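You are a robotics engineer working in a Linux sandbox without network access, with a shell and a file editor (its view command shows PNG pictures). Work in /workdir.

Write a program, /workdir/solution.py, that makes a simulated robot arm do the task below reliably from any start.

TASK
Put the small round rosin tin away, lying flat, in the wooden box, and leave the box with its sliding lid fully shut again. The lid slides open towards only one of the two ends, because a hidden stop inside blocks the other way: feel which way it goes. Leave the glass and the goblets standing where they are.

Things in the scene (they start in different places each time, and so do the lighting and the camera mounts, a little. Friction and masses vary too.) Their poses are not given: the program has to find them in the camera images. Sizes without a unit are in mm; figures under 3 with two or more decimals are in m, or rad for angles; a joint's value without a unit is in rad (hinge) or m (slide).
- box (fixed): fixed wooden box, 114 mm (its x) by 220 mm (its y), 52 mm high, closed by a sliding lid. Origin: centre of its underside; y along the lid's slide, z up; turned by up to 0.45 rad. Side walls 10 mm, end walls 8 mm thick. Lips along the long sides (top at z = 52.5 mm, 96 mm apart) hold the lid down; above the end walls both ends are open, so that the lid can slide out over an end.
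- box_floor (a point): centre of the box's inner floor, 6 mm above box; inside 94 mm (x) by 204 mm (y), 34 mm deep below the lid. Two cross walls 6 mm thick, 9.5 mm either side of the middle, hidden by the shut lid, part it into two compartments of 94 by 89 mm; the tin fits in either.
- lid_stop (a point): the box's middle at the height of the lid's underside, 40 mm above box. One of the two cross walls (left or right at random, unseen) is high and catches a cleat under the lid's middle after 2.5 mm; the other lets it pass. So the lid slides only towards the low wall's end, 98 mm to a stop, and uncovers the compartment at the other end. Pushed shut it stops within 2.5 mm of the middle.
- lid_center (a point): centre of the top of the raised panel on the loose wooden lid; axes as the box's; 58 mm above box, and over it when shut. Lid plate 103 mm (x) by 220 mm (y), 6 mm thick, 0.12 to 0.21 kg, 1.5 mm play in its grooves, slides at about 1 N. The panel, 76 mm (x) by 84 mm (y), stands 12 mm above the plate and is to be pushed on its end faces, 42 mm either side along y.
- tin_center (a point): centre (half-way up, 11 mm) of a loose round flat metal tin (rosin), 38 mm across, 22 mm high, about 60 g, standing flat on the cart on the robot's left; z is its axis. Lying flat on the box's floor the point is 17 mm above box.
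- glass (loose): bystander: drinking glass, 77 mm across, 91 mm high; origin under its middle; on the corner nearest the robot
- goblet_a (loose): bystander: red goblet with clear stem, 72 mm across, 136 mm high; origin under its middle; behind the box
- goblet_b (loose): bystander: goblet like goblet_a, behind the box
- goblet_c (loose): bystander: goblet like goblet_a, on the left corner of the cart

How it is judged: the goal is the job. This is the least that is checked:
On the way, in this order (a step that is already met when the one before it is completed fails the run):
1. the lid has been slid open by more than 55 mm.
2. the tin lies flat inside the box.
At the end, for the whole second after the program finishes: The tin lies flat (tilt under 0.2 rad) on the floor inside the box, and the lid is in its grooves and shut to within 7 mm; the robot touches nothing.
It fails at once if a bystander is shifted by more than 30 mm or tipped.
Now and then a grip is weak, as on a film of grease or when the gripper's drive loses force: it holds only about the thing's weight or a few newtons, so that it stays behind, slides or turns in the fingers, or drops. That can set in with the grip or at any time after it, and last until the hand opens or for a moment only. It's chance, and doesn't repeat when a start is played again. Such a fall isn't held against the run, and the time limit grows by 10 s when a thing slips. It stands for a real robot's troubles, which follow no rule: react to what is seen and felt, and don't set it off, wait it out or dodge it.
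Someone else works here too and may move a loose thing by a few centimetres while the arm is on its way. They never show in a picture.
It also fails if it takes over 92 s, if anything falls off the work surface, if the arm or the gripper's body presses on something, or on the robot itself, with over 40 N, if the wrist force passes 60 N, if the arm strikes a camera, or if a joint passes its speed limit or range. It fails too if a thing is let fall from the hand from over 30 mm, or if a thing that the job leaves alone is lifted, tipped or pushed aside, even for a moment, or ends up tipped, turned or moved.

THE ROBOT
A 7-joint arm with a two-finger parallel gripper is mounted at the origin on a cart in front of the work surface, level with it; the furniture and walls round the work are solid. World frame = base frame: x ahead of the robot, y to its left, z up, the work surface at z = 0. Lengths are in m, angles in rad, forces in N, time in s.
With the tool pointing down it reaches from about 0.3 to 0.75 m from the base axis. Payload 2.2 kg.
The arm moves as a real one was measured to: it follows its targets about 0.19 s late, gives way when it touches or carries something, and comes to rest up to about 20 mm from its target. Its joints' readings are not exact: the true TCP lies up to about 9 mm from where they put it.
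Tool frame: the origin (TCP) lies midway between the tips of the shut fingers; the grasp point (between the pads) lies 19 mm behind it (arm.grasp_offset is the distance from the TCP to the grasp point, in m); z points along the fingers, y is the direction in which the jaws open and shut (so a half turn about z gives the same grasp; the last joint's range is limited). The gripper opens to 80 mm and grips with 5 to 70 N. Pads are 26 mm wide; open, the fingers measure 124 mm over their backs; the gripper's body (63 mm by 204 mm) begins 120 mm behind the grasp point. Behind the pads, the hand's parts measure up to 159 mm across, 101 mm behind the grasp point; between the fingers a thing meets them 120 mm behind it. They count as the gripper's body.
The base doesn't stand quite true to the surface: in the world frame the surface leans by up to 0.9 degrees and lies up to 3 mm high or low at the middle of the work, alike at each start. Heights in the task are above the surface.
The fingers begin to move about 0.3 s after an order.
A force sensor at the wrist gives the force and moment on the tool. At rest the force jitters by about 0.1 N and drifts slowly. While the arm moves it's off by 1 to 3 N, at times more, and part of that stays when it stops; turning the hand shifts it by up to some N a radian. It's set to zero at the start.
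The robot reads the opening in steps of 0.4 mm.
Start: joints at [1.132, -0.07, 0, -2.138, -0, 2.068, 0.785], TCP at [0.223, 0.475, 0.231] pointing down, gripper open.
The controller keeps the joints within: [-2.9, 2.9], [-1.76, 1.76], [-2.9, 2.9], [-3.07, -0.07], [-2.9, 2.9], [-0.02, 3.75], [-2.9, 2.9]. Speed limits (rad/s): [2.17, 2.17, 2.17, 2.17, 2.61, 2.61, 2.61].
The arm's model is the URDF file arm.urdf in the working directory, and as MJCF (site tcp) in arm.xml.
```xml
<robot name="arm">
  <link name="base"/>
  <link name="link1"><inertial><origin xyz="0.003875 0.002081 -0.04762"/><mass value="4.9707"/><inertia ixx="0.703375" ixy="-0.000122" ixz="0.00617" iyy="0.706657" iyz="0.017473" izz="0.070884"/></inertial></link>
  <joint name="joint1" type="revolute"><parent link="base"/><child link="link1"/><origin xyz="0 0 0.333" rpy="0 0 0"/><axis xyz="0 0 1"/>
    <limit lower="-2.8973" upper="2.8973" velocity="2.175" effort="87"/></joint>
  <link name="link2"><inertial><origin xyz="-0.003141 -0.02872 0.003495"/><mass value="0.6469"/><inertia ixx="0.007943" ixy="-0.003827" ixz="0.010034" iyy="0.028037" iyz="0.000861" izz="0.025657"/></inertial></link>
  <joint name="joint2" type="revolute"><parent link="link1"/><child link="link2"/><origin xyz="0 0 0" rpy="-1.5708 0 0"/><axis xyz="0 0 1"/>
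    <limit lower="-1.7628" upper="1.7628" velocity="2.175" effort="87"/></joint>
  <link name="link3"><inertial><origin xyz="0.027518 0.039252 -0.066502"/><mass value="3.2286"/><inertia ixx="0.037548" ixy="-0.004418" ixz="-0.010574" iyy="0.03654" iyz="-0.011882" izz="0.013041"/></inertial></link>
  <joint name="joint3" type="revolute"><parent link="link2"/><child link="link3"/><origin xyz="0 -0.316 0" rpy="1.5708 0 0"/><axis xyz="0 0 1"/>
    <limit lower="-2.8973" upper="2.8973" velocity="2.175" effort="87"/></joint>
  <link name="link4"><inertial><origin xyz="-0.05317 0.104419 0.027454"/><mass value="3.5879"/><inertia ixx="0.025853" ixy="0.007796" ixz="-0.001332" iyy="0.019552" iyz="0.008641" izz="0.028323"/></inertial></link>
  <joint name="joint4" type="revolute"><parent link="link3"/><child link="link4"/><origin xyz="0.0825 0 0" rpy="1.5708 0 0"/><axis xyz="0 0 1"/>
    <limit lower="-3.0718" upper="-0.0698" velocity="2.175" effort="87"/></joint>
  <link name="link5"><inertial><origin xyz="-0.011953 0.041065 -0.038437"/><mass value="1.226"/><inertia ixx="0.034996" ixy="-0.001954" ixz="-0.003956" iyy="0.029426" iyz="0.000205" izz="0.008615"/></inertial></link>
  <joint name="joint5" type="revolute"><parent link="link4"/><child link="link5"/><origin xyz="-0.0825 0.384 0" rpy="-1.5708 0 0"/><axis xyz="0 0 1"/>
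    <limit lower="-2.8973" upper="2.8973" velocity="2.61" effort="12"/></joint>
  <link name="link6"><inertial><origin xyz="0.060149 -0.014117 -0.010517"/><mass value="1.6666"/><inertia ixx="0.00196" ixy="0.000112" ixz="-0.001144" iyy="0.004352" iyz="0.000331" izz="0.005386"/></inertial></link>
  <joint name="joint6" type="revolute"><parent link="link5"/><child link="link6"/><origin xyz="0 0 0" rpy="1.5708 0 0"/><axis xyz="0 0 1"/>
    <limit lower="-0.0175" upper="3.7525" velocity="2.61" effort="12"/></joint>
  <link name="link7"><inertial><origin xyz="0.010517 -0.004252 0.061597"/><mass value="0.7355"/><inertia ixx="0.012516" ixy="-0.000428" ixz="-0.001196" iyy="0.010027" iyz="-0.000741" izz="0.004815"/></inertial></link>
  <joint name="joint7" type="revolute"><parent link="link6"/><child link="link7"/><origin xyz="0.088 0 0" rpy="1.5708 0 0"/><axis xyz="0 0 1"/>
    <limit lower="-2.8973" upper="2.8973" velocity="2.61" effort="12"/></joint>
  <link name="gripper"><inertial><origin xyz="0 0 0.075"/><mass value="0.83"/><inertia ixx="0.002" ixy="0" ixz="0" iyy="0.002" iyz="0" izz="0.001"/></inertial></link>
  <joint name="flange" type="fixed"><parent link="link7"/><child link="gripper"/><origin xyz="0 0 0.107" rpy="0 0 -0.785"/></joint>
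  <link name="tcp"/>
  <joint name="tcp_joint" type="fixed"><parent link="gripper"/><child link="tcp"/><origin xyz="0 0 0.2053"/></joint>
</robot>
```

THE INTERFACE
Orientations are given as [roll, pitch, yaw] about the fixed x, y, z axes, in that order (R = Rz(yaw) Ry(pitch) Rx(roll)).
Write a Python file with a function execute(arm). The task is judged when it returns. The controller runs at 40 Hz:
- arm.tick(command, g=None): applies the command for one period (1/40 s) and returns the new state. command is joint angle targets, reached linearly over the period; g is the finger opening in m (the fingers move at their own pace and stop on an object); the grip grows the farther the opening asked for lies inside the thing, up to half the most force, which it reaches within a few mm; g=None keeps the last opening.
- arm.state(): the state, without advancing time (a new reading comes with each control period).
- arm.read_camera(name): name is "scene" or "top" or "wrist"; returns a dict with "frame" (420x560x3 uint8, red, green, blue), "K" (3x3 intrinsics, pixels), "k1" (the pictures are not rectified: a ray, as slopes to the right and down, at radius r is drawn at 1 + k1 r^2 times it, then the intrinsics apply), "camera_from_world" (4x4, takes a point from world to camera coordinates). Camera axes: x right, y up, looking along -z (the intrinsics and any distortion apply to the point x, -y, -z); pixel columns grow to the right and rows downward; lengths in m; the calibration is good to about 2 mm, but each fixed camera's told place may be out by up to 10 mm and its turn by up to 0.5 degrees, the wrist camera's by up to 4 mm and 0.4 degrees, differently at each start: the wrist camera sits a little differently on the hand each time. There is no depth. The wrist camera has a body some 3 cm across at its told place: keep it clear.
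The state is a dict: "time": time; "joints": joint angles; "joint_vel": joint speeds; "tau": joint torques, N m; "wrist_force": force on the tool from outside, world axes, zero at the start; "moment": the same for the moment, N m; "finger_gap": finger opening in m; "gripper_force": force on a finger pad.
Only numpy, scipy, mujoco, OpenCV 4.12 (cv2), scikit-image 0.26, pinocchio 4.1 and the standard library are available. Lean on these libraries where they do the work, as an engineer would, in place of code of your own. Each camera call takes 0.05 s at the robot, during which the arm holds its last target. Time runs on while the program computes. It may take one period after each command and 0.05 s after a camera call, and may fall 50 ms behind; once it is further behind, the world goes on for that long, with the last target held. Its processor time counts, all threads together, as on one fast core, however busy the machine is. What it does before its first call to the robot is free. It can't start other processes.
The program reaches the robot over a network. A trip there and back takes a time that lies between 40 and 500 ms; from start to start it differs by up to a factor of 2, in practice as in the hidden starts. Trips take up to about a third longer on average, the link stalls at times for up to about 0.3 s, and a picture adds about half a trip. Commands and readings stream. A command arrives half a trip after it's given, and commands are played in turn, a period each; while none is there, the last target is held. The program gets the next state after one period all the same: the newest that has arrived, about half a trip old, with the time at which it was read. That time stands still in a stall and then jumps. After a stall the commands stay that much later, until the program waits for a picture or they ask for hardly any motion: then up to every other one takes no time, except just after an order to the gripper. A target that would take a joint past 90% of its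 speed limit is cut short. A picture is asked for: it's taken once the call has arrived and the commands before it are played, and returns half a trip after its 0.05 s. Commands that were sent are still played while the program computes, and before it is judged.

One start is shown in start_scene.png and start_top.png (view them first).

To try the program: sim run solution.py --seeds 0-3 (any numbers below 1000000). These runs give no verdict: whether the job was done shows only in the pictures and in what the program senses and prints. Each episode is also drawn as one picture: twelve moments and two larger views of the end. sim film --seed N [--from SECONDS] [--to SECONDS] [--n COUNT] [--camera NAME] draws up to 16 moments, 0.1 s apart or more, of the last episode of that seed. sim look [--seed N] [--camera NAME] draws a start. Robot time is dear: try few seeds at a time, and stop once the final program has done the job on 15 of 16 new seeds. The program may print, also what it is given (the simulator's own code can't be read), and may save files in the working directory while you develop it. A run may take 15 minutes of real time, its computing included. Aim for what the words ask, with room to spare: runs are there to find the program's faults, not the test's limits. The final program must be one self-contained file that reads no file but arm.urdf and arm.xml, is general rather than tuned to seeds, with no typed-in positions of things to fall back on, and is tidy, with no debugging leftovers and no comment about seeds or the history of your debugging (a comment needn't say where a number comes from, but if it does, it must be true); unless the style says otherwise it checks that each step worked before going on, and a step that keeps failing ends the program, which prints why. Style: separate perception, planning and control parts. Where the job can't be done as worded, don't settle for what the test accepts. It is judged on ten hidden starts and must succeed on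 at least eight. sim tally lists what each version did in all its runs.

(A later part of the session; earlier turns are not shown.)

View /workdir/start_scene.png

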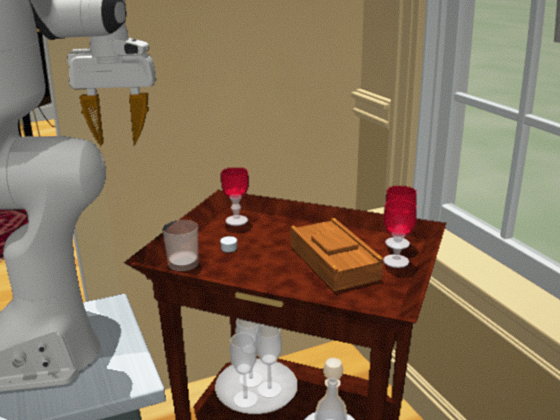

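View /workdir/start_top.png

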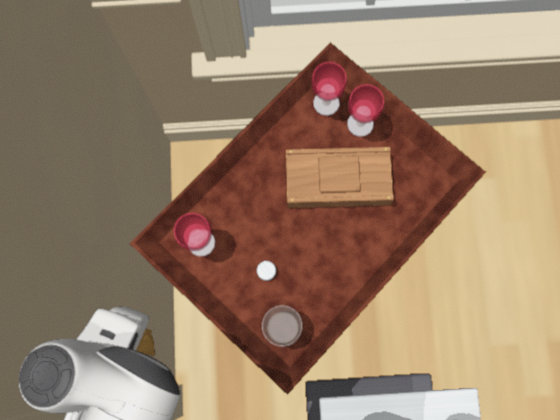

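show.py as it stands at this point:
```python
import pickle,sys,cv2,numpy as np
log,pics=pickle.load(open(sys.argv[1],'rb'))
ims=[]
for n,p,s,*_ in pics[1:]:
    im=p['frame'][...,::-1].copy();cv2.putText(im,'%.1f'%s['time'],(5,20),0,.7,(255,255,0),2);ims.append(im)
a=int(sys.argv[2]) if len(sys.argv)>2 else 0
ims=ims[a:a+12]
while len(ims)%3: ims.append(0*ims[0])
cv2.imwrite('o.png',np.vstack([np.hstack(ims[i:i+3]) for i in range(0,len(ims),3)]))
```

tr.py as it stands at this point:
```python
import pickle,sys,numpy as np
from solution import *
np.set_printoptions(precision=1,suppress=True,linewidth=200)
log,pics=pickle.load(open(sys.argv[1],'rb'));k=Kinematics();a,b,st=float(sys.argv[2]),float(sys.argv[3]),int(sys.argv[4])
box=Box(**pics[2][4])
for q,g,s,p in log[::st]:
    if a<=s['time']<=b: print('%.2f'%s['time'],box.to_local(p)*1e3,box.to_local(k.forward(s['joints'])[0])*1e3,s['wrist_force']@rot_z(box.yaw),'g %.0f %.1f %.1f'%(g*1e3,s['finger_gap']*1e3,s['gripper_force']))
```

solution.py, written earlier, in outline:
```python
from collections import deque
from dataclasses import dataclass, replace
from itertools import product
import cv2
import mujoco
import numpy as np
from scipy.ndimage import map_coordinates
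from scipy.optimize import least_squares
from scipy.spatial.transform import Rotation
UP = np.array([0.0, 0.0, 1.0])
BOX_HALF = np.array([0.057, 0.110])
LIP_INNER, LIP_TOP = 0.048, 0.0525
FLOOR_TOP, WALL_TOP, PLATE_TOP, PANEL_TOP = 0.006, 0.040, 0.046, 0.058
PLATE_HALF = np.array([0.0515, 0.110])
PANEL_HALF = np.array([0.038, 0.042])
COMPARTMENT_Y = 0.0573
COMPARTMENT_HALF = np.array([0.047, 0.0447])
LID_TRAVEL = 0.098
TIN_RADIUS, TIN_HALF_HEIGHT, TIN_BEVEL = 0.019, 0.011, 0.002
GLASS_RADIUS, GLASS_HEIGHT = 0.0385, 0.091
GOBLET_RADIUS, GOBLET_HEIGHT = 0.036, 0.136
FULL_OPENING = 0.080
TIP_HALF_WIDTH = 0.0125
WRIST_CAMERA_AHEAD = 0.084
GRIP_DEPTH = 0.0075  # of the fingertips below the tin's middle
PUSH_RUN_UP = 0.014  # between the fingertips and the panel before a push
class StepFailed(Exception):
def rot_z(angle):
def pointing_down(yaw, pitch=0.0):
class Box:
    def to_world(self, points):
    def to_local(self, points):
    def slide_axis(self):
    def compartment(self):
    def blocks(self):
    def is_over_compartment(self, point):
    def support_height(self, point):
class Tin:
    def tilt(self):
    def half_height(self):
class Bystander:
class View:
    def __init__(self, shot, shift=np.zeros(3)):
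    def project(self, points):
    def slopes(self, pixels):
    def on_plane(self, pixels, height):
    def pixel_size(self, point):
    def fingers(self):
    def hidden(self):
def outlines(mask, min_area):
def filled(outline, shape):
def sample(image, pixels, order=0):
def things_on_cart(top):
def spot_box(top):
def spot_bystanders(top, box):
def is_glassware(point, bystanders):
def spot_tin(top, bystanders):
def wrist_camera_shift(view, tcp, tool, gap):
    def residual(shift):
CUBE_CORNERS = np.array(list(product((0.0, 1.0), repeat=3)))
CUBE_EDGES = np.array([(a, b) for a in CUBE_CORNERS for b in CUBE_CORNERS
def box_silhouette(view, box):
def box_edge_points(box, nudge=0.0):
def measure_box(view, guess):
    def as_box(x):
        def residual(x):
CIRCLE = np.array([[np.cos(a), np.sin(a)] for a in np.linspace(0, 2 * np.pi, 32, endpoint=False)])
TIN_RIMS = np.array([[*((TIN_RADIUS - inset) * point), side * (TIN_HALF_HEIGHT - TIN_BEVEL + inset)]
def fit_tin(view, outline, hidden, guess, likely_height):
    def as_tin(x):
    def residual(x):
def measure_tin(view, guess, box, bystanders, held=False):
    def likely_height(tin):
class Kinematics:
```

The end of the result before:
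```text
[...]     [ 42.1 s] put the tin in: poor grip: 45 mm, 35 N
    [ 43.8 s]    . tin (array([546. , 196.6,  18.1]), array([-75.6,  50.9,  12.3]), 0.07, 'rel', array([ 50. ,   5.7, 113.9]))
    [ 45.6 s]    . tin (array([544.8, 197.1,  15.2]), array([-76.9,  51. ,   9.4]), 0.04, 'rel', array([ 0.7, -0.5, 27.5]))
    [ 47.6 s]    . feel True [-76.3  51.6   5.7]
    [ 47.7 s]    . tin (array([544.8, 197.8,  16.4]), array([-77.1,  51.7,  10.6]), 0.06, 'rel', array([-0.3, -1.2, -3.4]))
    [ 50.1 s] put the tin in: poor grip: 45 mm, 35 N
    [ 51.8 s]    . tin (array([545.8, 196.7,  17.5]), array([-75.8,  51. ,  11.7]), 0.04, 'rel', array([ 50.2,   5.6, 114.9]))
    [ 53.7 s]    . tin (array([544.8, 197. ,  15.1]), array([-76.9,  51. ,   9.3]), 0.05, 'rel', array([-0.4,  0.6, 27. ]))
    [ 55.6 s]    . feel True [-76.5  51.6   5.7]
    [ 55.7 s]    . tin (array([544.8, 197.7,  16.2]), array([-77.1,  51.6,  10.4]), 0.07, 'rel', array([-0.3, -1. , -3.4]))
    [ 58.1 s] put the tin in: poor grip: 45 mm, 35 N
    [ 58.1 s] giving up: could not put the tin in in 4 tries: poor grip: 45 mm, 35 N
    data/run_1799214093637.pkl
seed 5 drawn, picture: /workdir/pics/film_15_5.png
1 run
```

```bash
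cd /workdir; python3 show.py data/run_1799214027106.pkl 2; cp o.png o2.png; python3 show.py data/run_1799214093637.pkl 2; python3 tr.py data/run_1799214093637.pkl 29 31.5 6; python3 tr.py data/run_1799214027106.pkl 62.5 65.5 5
```

View /workdir/o.png

View /workdir/o2.png

View /workdir/pics/film_14_5.png

```text
29.03 [-80.   50.1   5.8] [-79.6  50.4  15.8] [-0.3 -0.3 -0.1] g 80 80.1 0.0
29.18 [-80.   50.1   2.1] [-79.5  50.5  10.5] [-0.6 -0.9 -0.1] g 80 80.1 0.0
29.33 [-80.   50.1   2.1] [-79.4  50.6   5.8] [-0.4 -0.1  0.7] g 80 80.1 0.5
29.48 [-80.   50.1   5.2] [-79.1  50.9   5.3] [-1.7 -1.5  3.7] g 80 80.1 1.8
29.63 [-80.   50.1   5.2] [-78.9  51.1   6.1] [-0.2 -0.4  0.1] g 80 80.1 0.0
29.90 [-80.   50.1   5.2] [-78.9  51.2   6.3] [-0.1 -0.4  0. ] g 22 80.1 0.0
30.05 [-80.   50.1   5.2] [-78.9  51.2   6.3] [-0.1 -0.4  0.1] g 22 80.1 0.0
30.20 [-80.   50.1   5.2] [-78.9  51.2   6.3] [-0.2 -0.3  0.1] g 22 75.4 0.0
30.35 [-80.   50.1   5.2] [-77.5  51.2   6.8] [ 7.   3.  -5.3] g 22 61.0 3.6
30.50 [-80.   50.1   5.2] [-70.5  50.9   9. ] [ 7.1  6.3 -9.6] g 22 46.3 20.0
30.65 [-80.   50.1   5.2] [-70.3  51.3   8.9] [ 4.7  2.1 -2.5] g 22 45.6 34.8
30.80 [-80.   50.1   5.2] [-70.3  51.3   8.9] [ 5.1  2.3 -3.1] g 80 45.2 34.8
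30.95 [-80.   50.1   5.2] [-70.3  51.3   8.9] [ 5.2  2.3 -3.4] g 80 45.2 34.8
31.10 [-80.   50.1   5.2] [-70.4  51.4   8.9] [ 2.6  1.  -3.6] g 80 46.7 7.5
31.25 [-80.   50.1   5.2] [-73.5  51.5   8.1] [-0.2 -0.6 -0.2] g 80 59.6 0.0
31.40 [-80.   50.1   5.2] [-75.1  52.4   7.9] [ 0.  -0.1 -0.1] g 80 74.3 0.0
62.51 [ 0.1 56.7 40.8] [-0.9 56.5 52.8] [ 0.7  0.1 -0.5] g 22 34.1 15.5
62.63 [ 0.1 56.7 34.5] [-0.6 56.7 46.8] [ 0.7 -0.3 -0.3] g 22 34.1 15.5
62.76 [ 0.1 56.7 28.7] [-0.4 56.8 40.7] [ 1.  -0.  -0.2] g 22 34.1 15.5
62.88 [ 0.1 56.7 25.2] [-0.4 57.  34.7] [ 0.7 -0.3 -0.1] g 22 34.1 15.5
63.01 [ 0.1 56.7 22. ] [-0.4 57.2 29.2] [ 1.3  0.3 -0.5] g 22 34.1 15.5
63.13 [ 0.1 56.7 18.9] [-0.4 57.4 25.2] [ 1.2 -0.1 -0.4] g 22 34.1 15.5
63.26 [ 0.1 56.7 15.8] [-0.3 57.6 22.3] [ 0.6  0.  -0.2] g 22 34.1 15.5
63.38 [ 0.1 56.7 12.7] [-0.3 57.8 19.7] [ 0.8 -0.  -0.1] g 22 34.1 15.5
63.51 [ 0.1 56.7  9.5] [-0.3 57.9 16.8] [ 0.8  0.1 -0.2] g 22 34.1 15.5
63.63 [ 0.1 56.7  6.4] [-0.3 57.9 13.7] [ 1.1 -0.6 -0.5] g 22 34.1 15.5
63.76 [ 0.1 56.7  3.3] [-0.1 57.8 10.5] [ 0.8 -0.5  1.9] g 22 34.1 15.5
63.88 [ 0.1 56.7  0.2] [ 0.2 57.8  9.6] [ 0.1 -0.2  2.1] g 22 34.1 15.5
64.01 [ 0.1 56.7 -3. ] [ 0.5 57.9  8.8] [ 0.5 -0.5  2.3] g 22 34.1 15.5
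64.13 [ 0.1 56.7 -6.1] [ 0.9 57.9  6.6] [ 0.9 -1.   1.7] g 22 34.5 15.5
64.26 [ 0.1 56.7  4.9] [ 1.7 58.3  5. ] [ 0.8 -0.4  4.8] g 22 34.8 15.4
64.38 [ 0.1 56.7  4.9] [ 2.3 58.9  5.2] [ 0.5 -0.5  3.5] g 22 34.8 15.1
64.51 [ 0.1 56.7  4.9] [ 2.  58.8  6.5] [ 1.  -0.1  0.1] g 45 34.5 15.4
64.63 [ 0.1 56.7  4.9] [ 1.6 58.4  6.3] [ 0.8 -0.1  0.2] g 45 34.5 15.5
64.76 [ 0.1 56.7  4.9] [ 1.5 58.4  6.3] [ 0.7 -0.1  0.2] g 45 34.5 15.5
64.88 [ 0.1 56.7  4.9] [ 1.5 58.4  6.3] [0.8 0.1 0.2] g 45 37.3 0.6
65.01 [ 0.1 56.7  4.9] [ 1.3 58.7  6.3] [0.6 0.2 0.6] g 45 44.2 0.2
65.13 [ 0.1 56.7  8.5] [ 1.2 58.8  6.3] [0.9 0.2 0.7] g 45 44.9 0.2
65.26 [ 0.1 56.7 20.6] [ 1.2 58.8  6.5] [1.  0.2 0.2] g 45 44.9 0.1
65.38 [ 0.1 56.7 37.1] [ 0.8 57.9  9.3] [ 1.   0.1 -1. ] g 45 44.9 0.0
```

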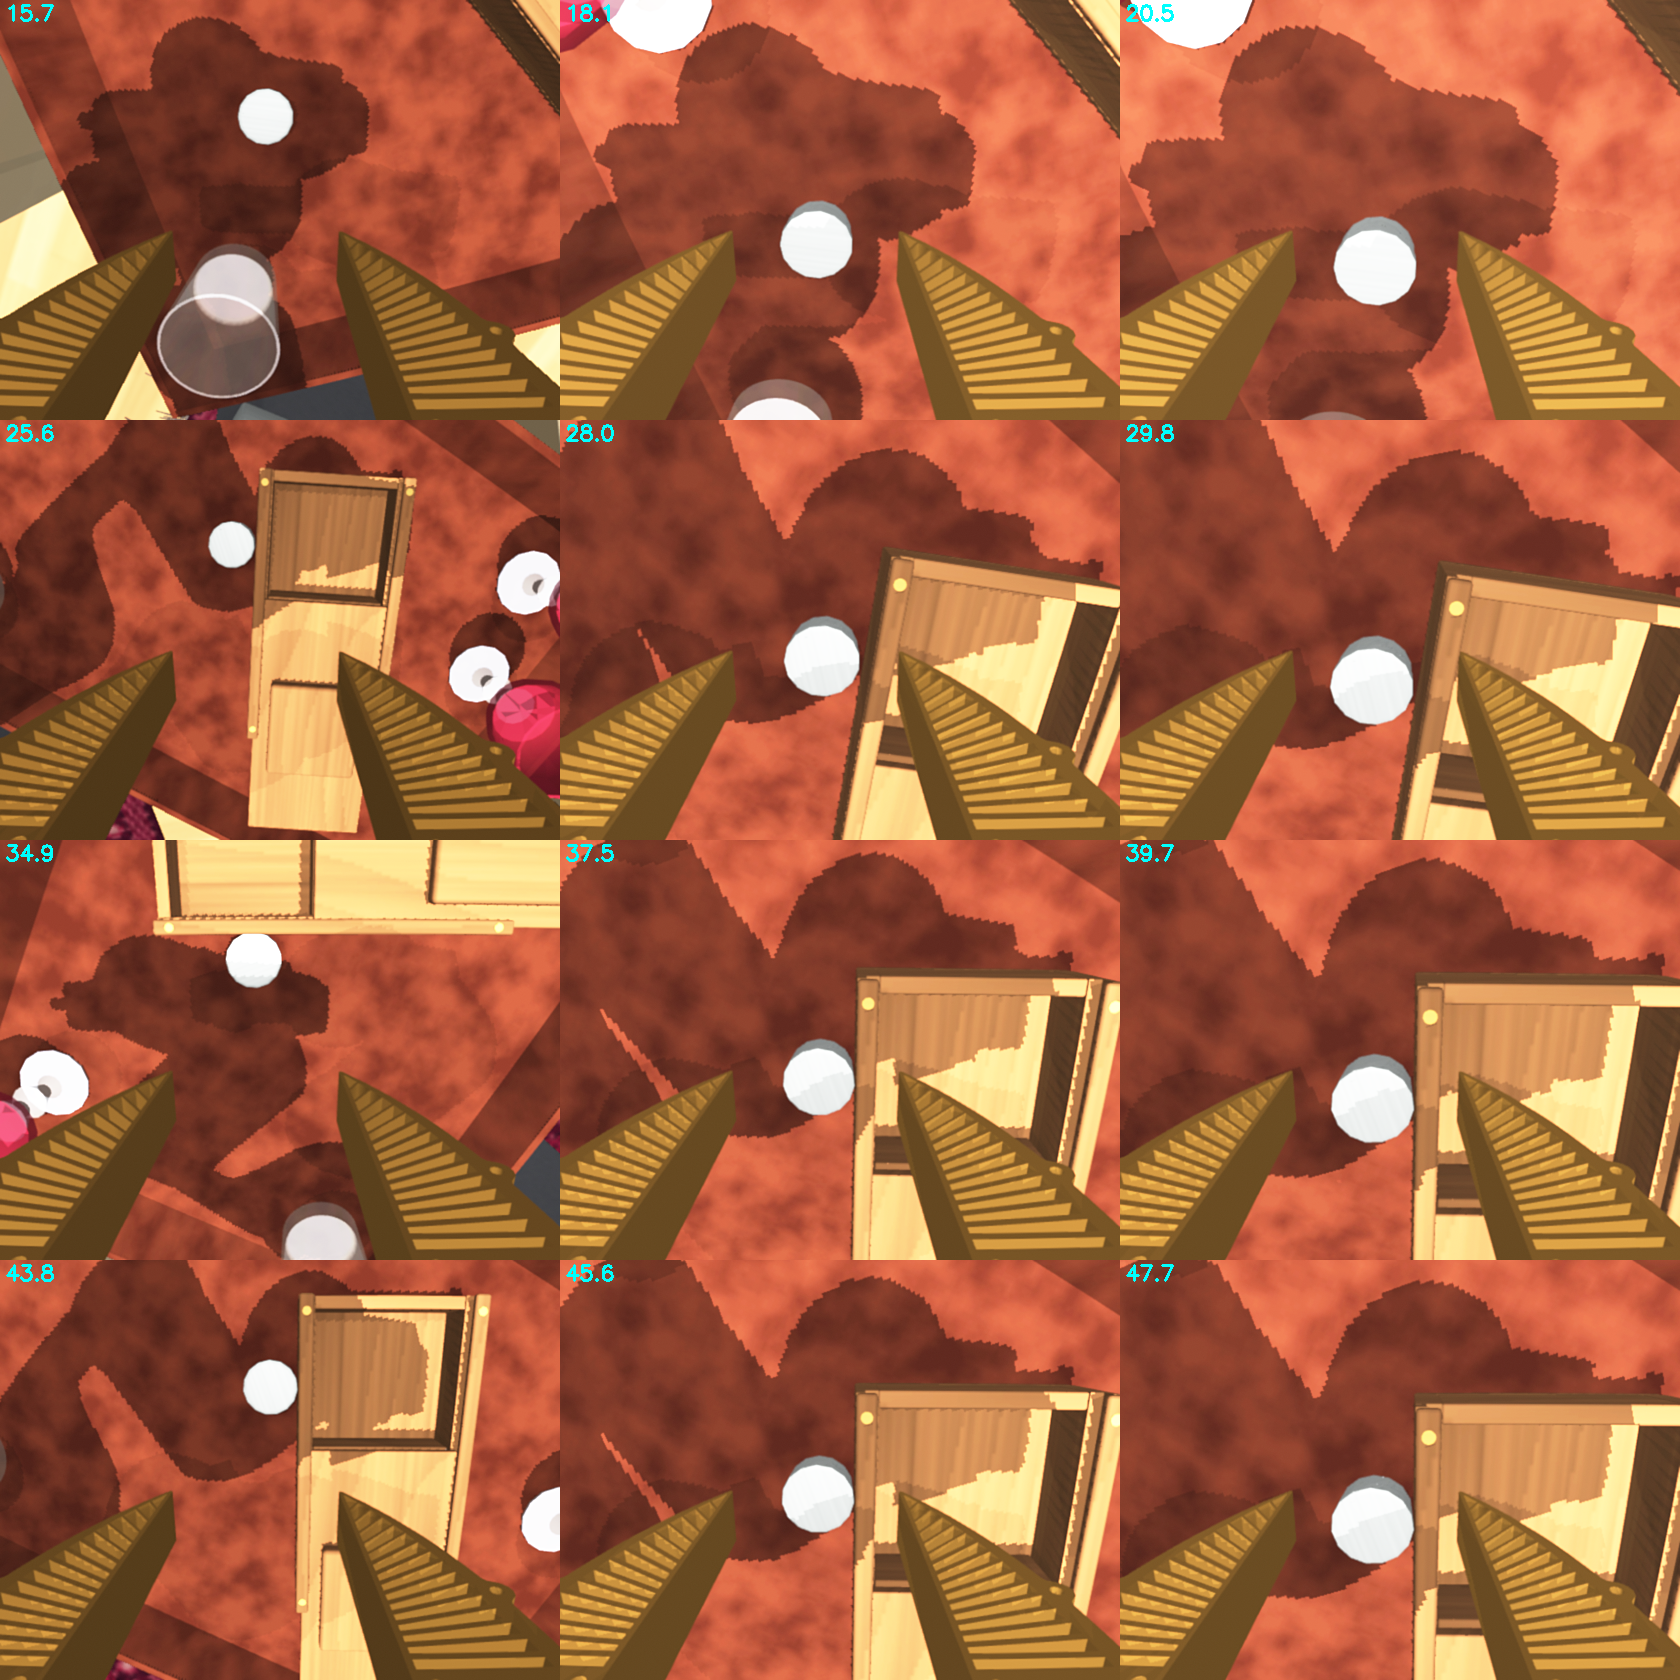

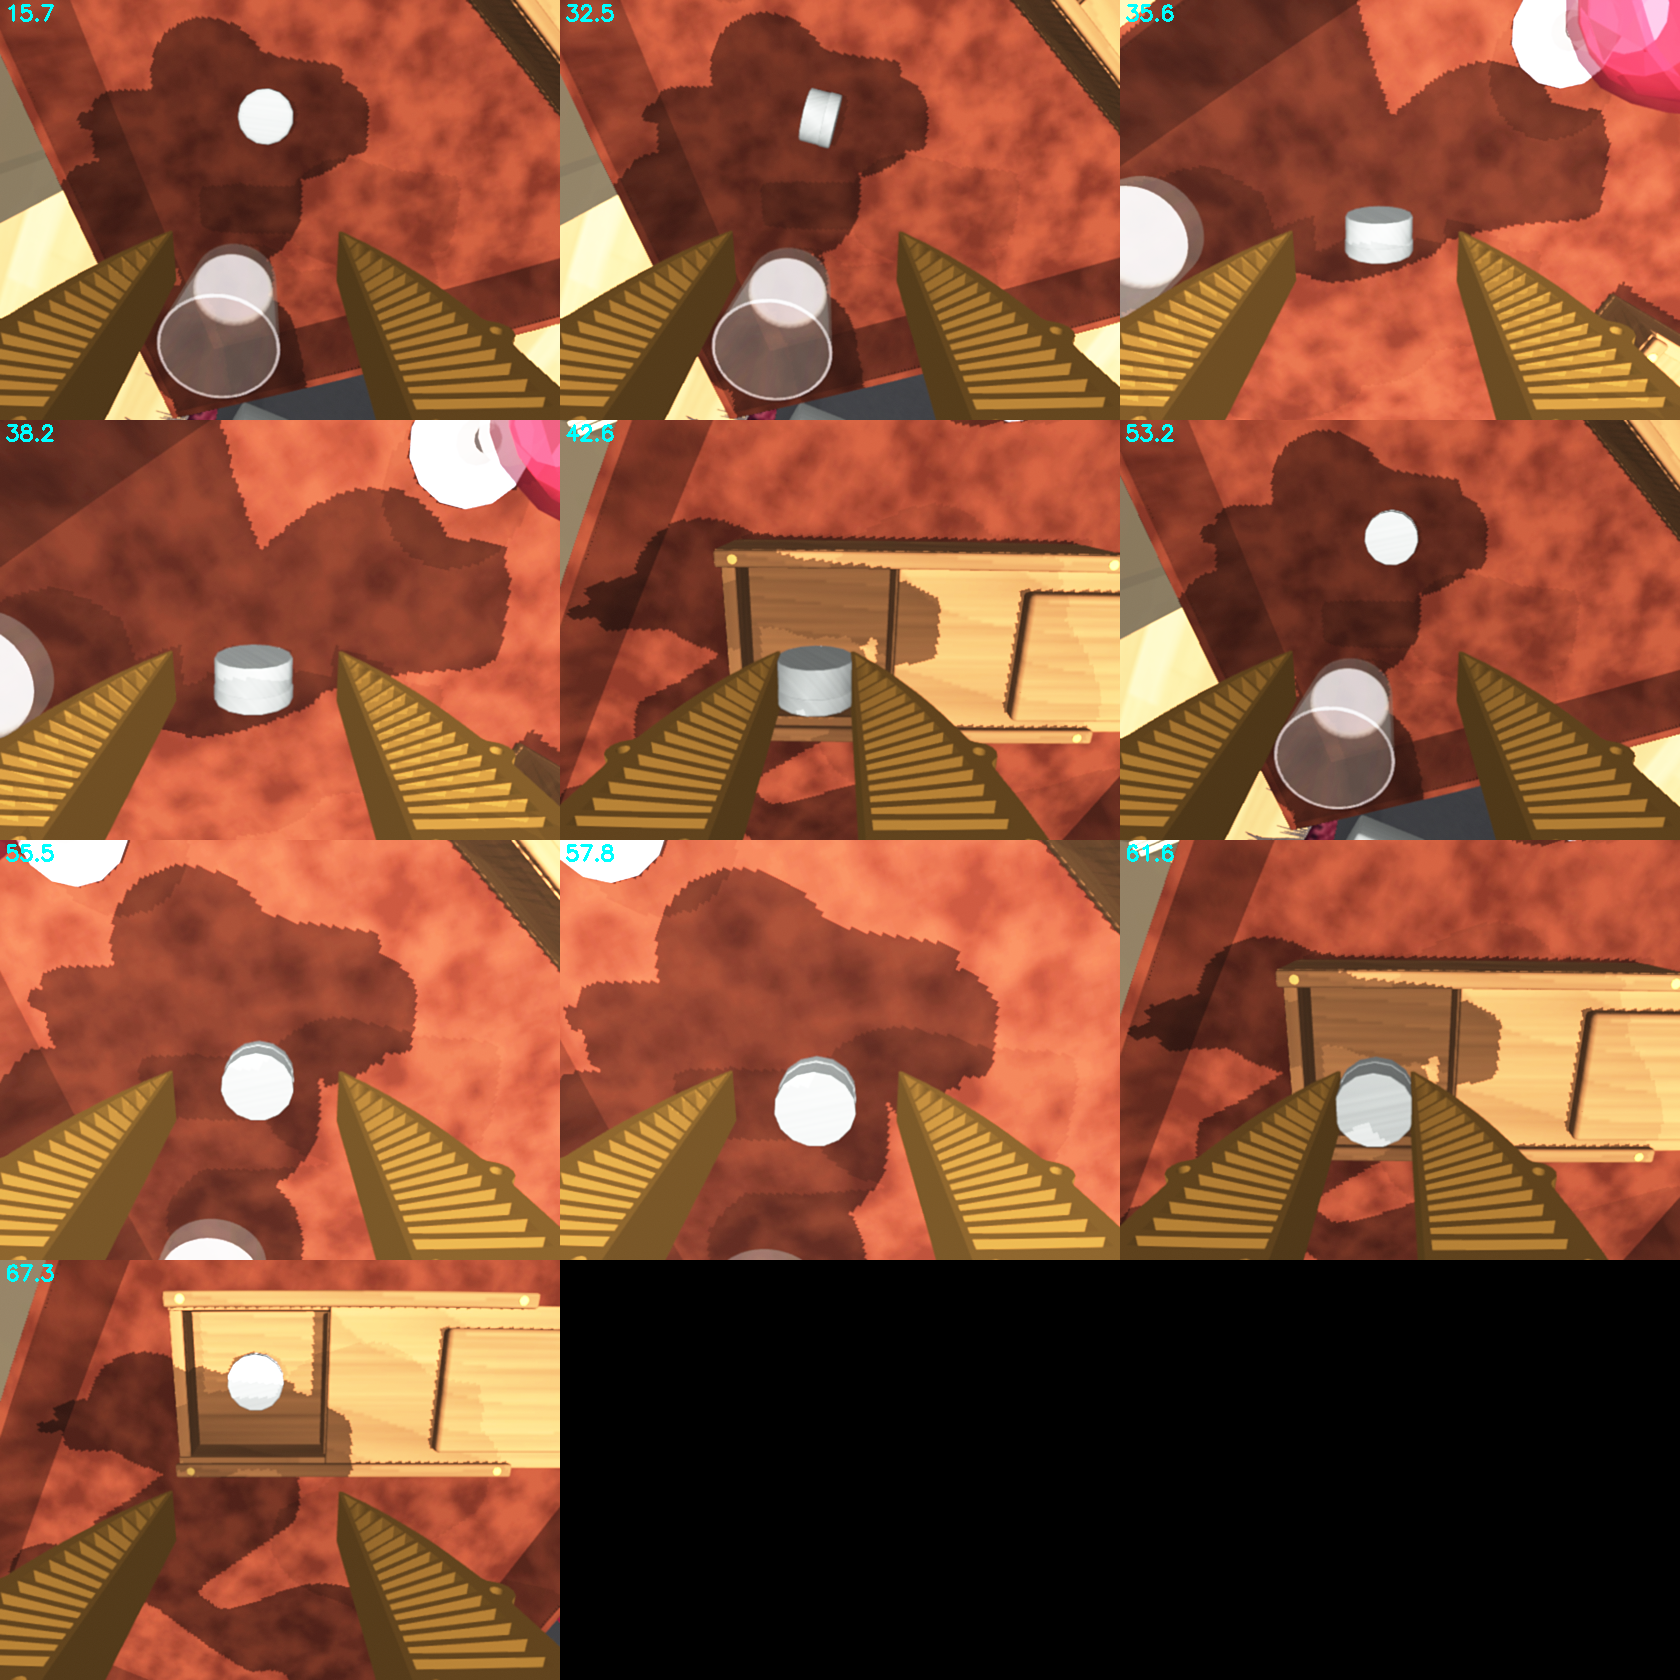

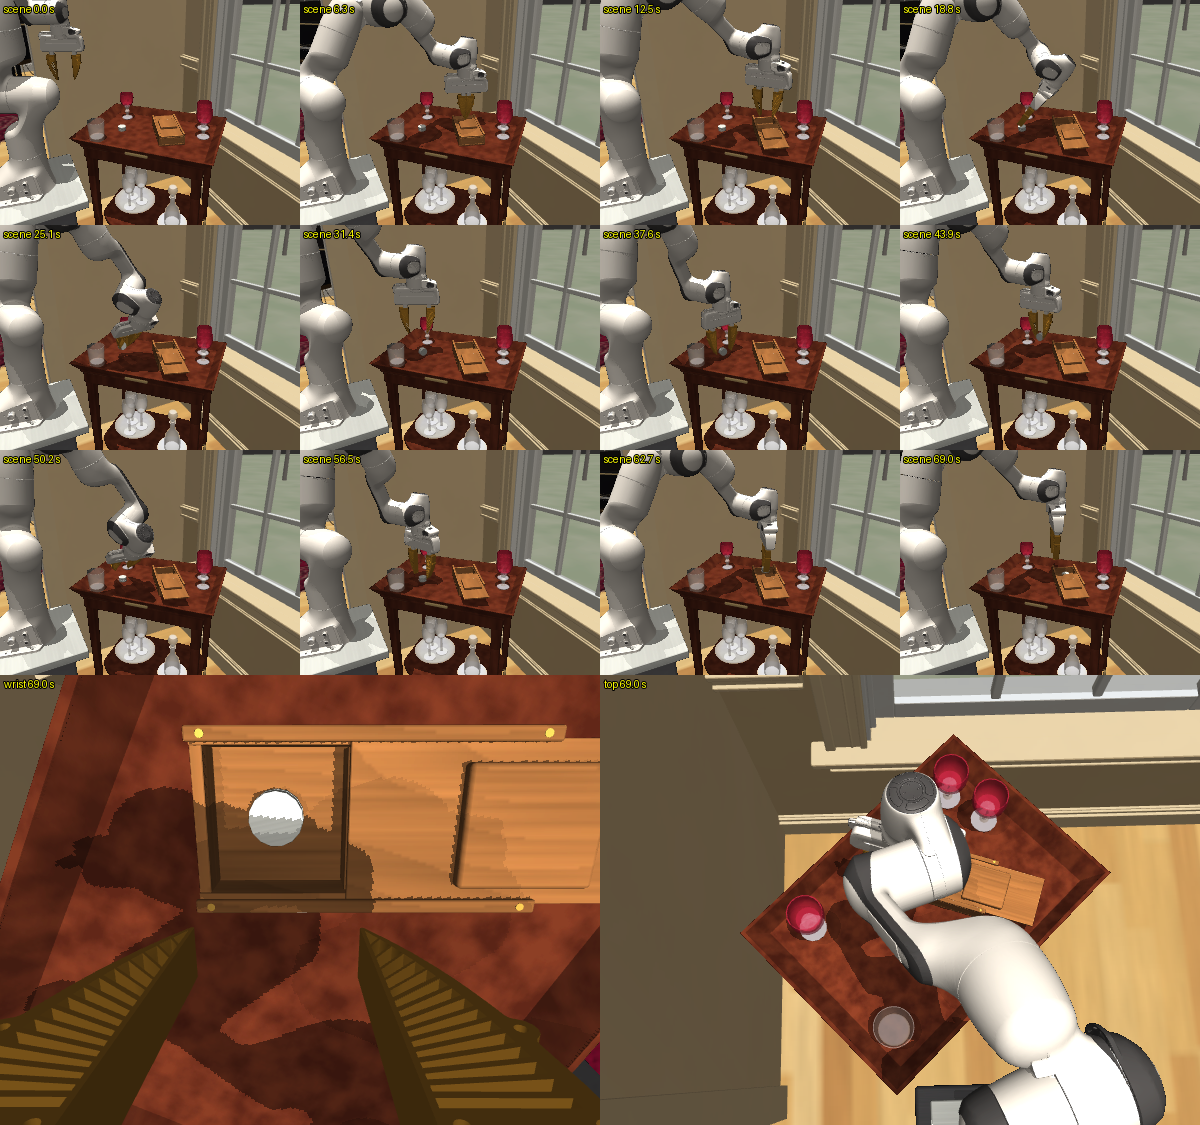

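```bash
cd /workdir; cat > t6.py <<'E'
import pickle,glob,numpy as np,cv2
import solution as S
from solution import *
log,pics=pickle.load(open('data/run_1799214027106.pkl','rb'));ims=[]
for i in (4,5,6,7,10,11):
    n,p,s,sh,b,t=pics[i];v=View(p,sh);u=v.project(t['centre'] if i not in(7,) else Kinematics().forward(s['joints'])[0]).astype(int);k=6
    ims.append(cv2.resize(p['frame'][u[1]-55:u[1]+55,u[0]-55:u[0]+55,::-1],None,fx=k,fy=k,interpolation=cv2.INTER_CUBIC))
cv2.imwrite('o.png',np.vstack([np.hstack(ims[:3]),np.hstack(ims[3:6])]))
E
python3 t6.py; sim film --help >/dev/null
```

View /workdir/o.png

```text
Traceback (most recent call last):
  File "/workdir/t6.py", line 8, in <module>
    cv2.imwrite('o.png',np.vstack([np.hstack(ims[:3]),np.hstack(ims[3:6])]))
                                                      ~~~~~~~~~^^^^^^^^^^
ValueError: all the input array dimensions except for the concatenation axis must match exactly, but along dimension 0, the array at index 0 has size 660 and the array at index 2 has size 138
```

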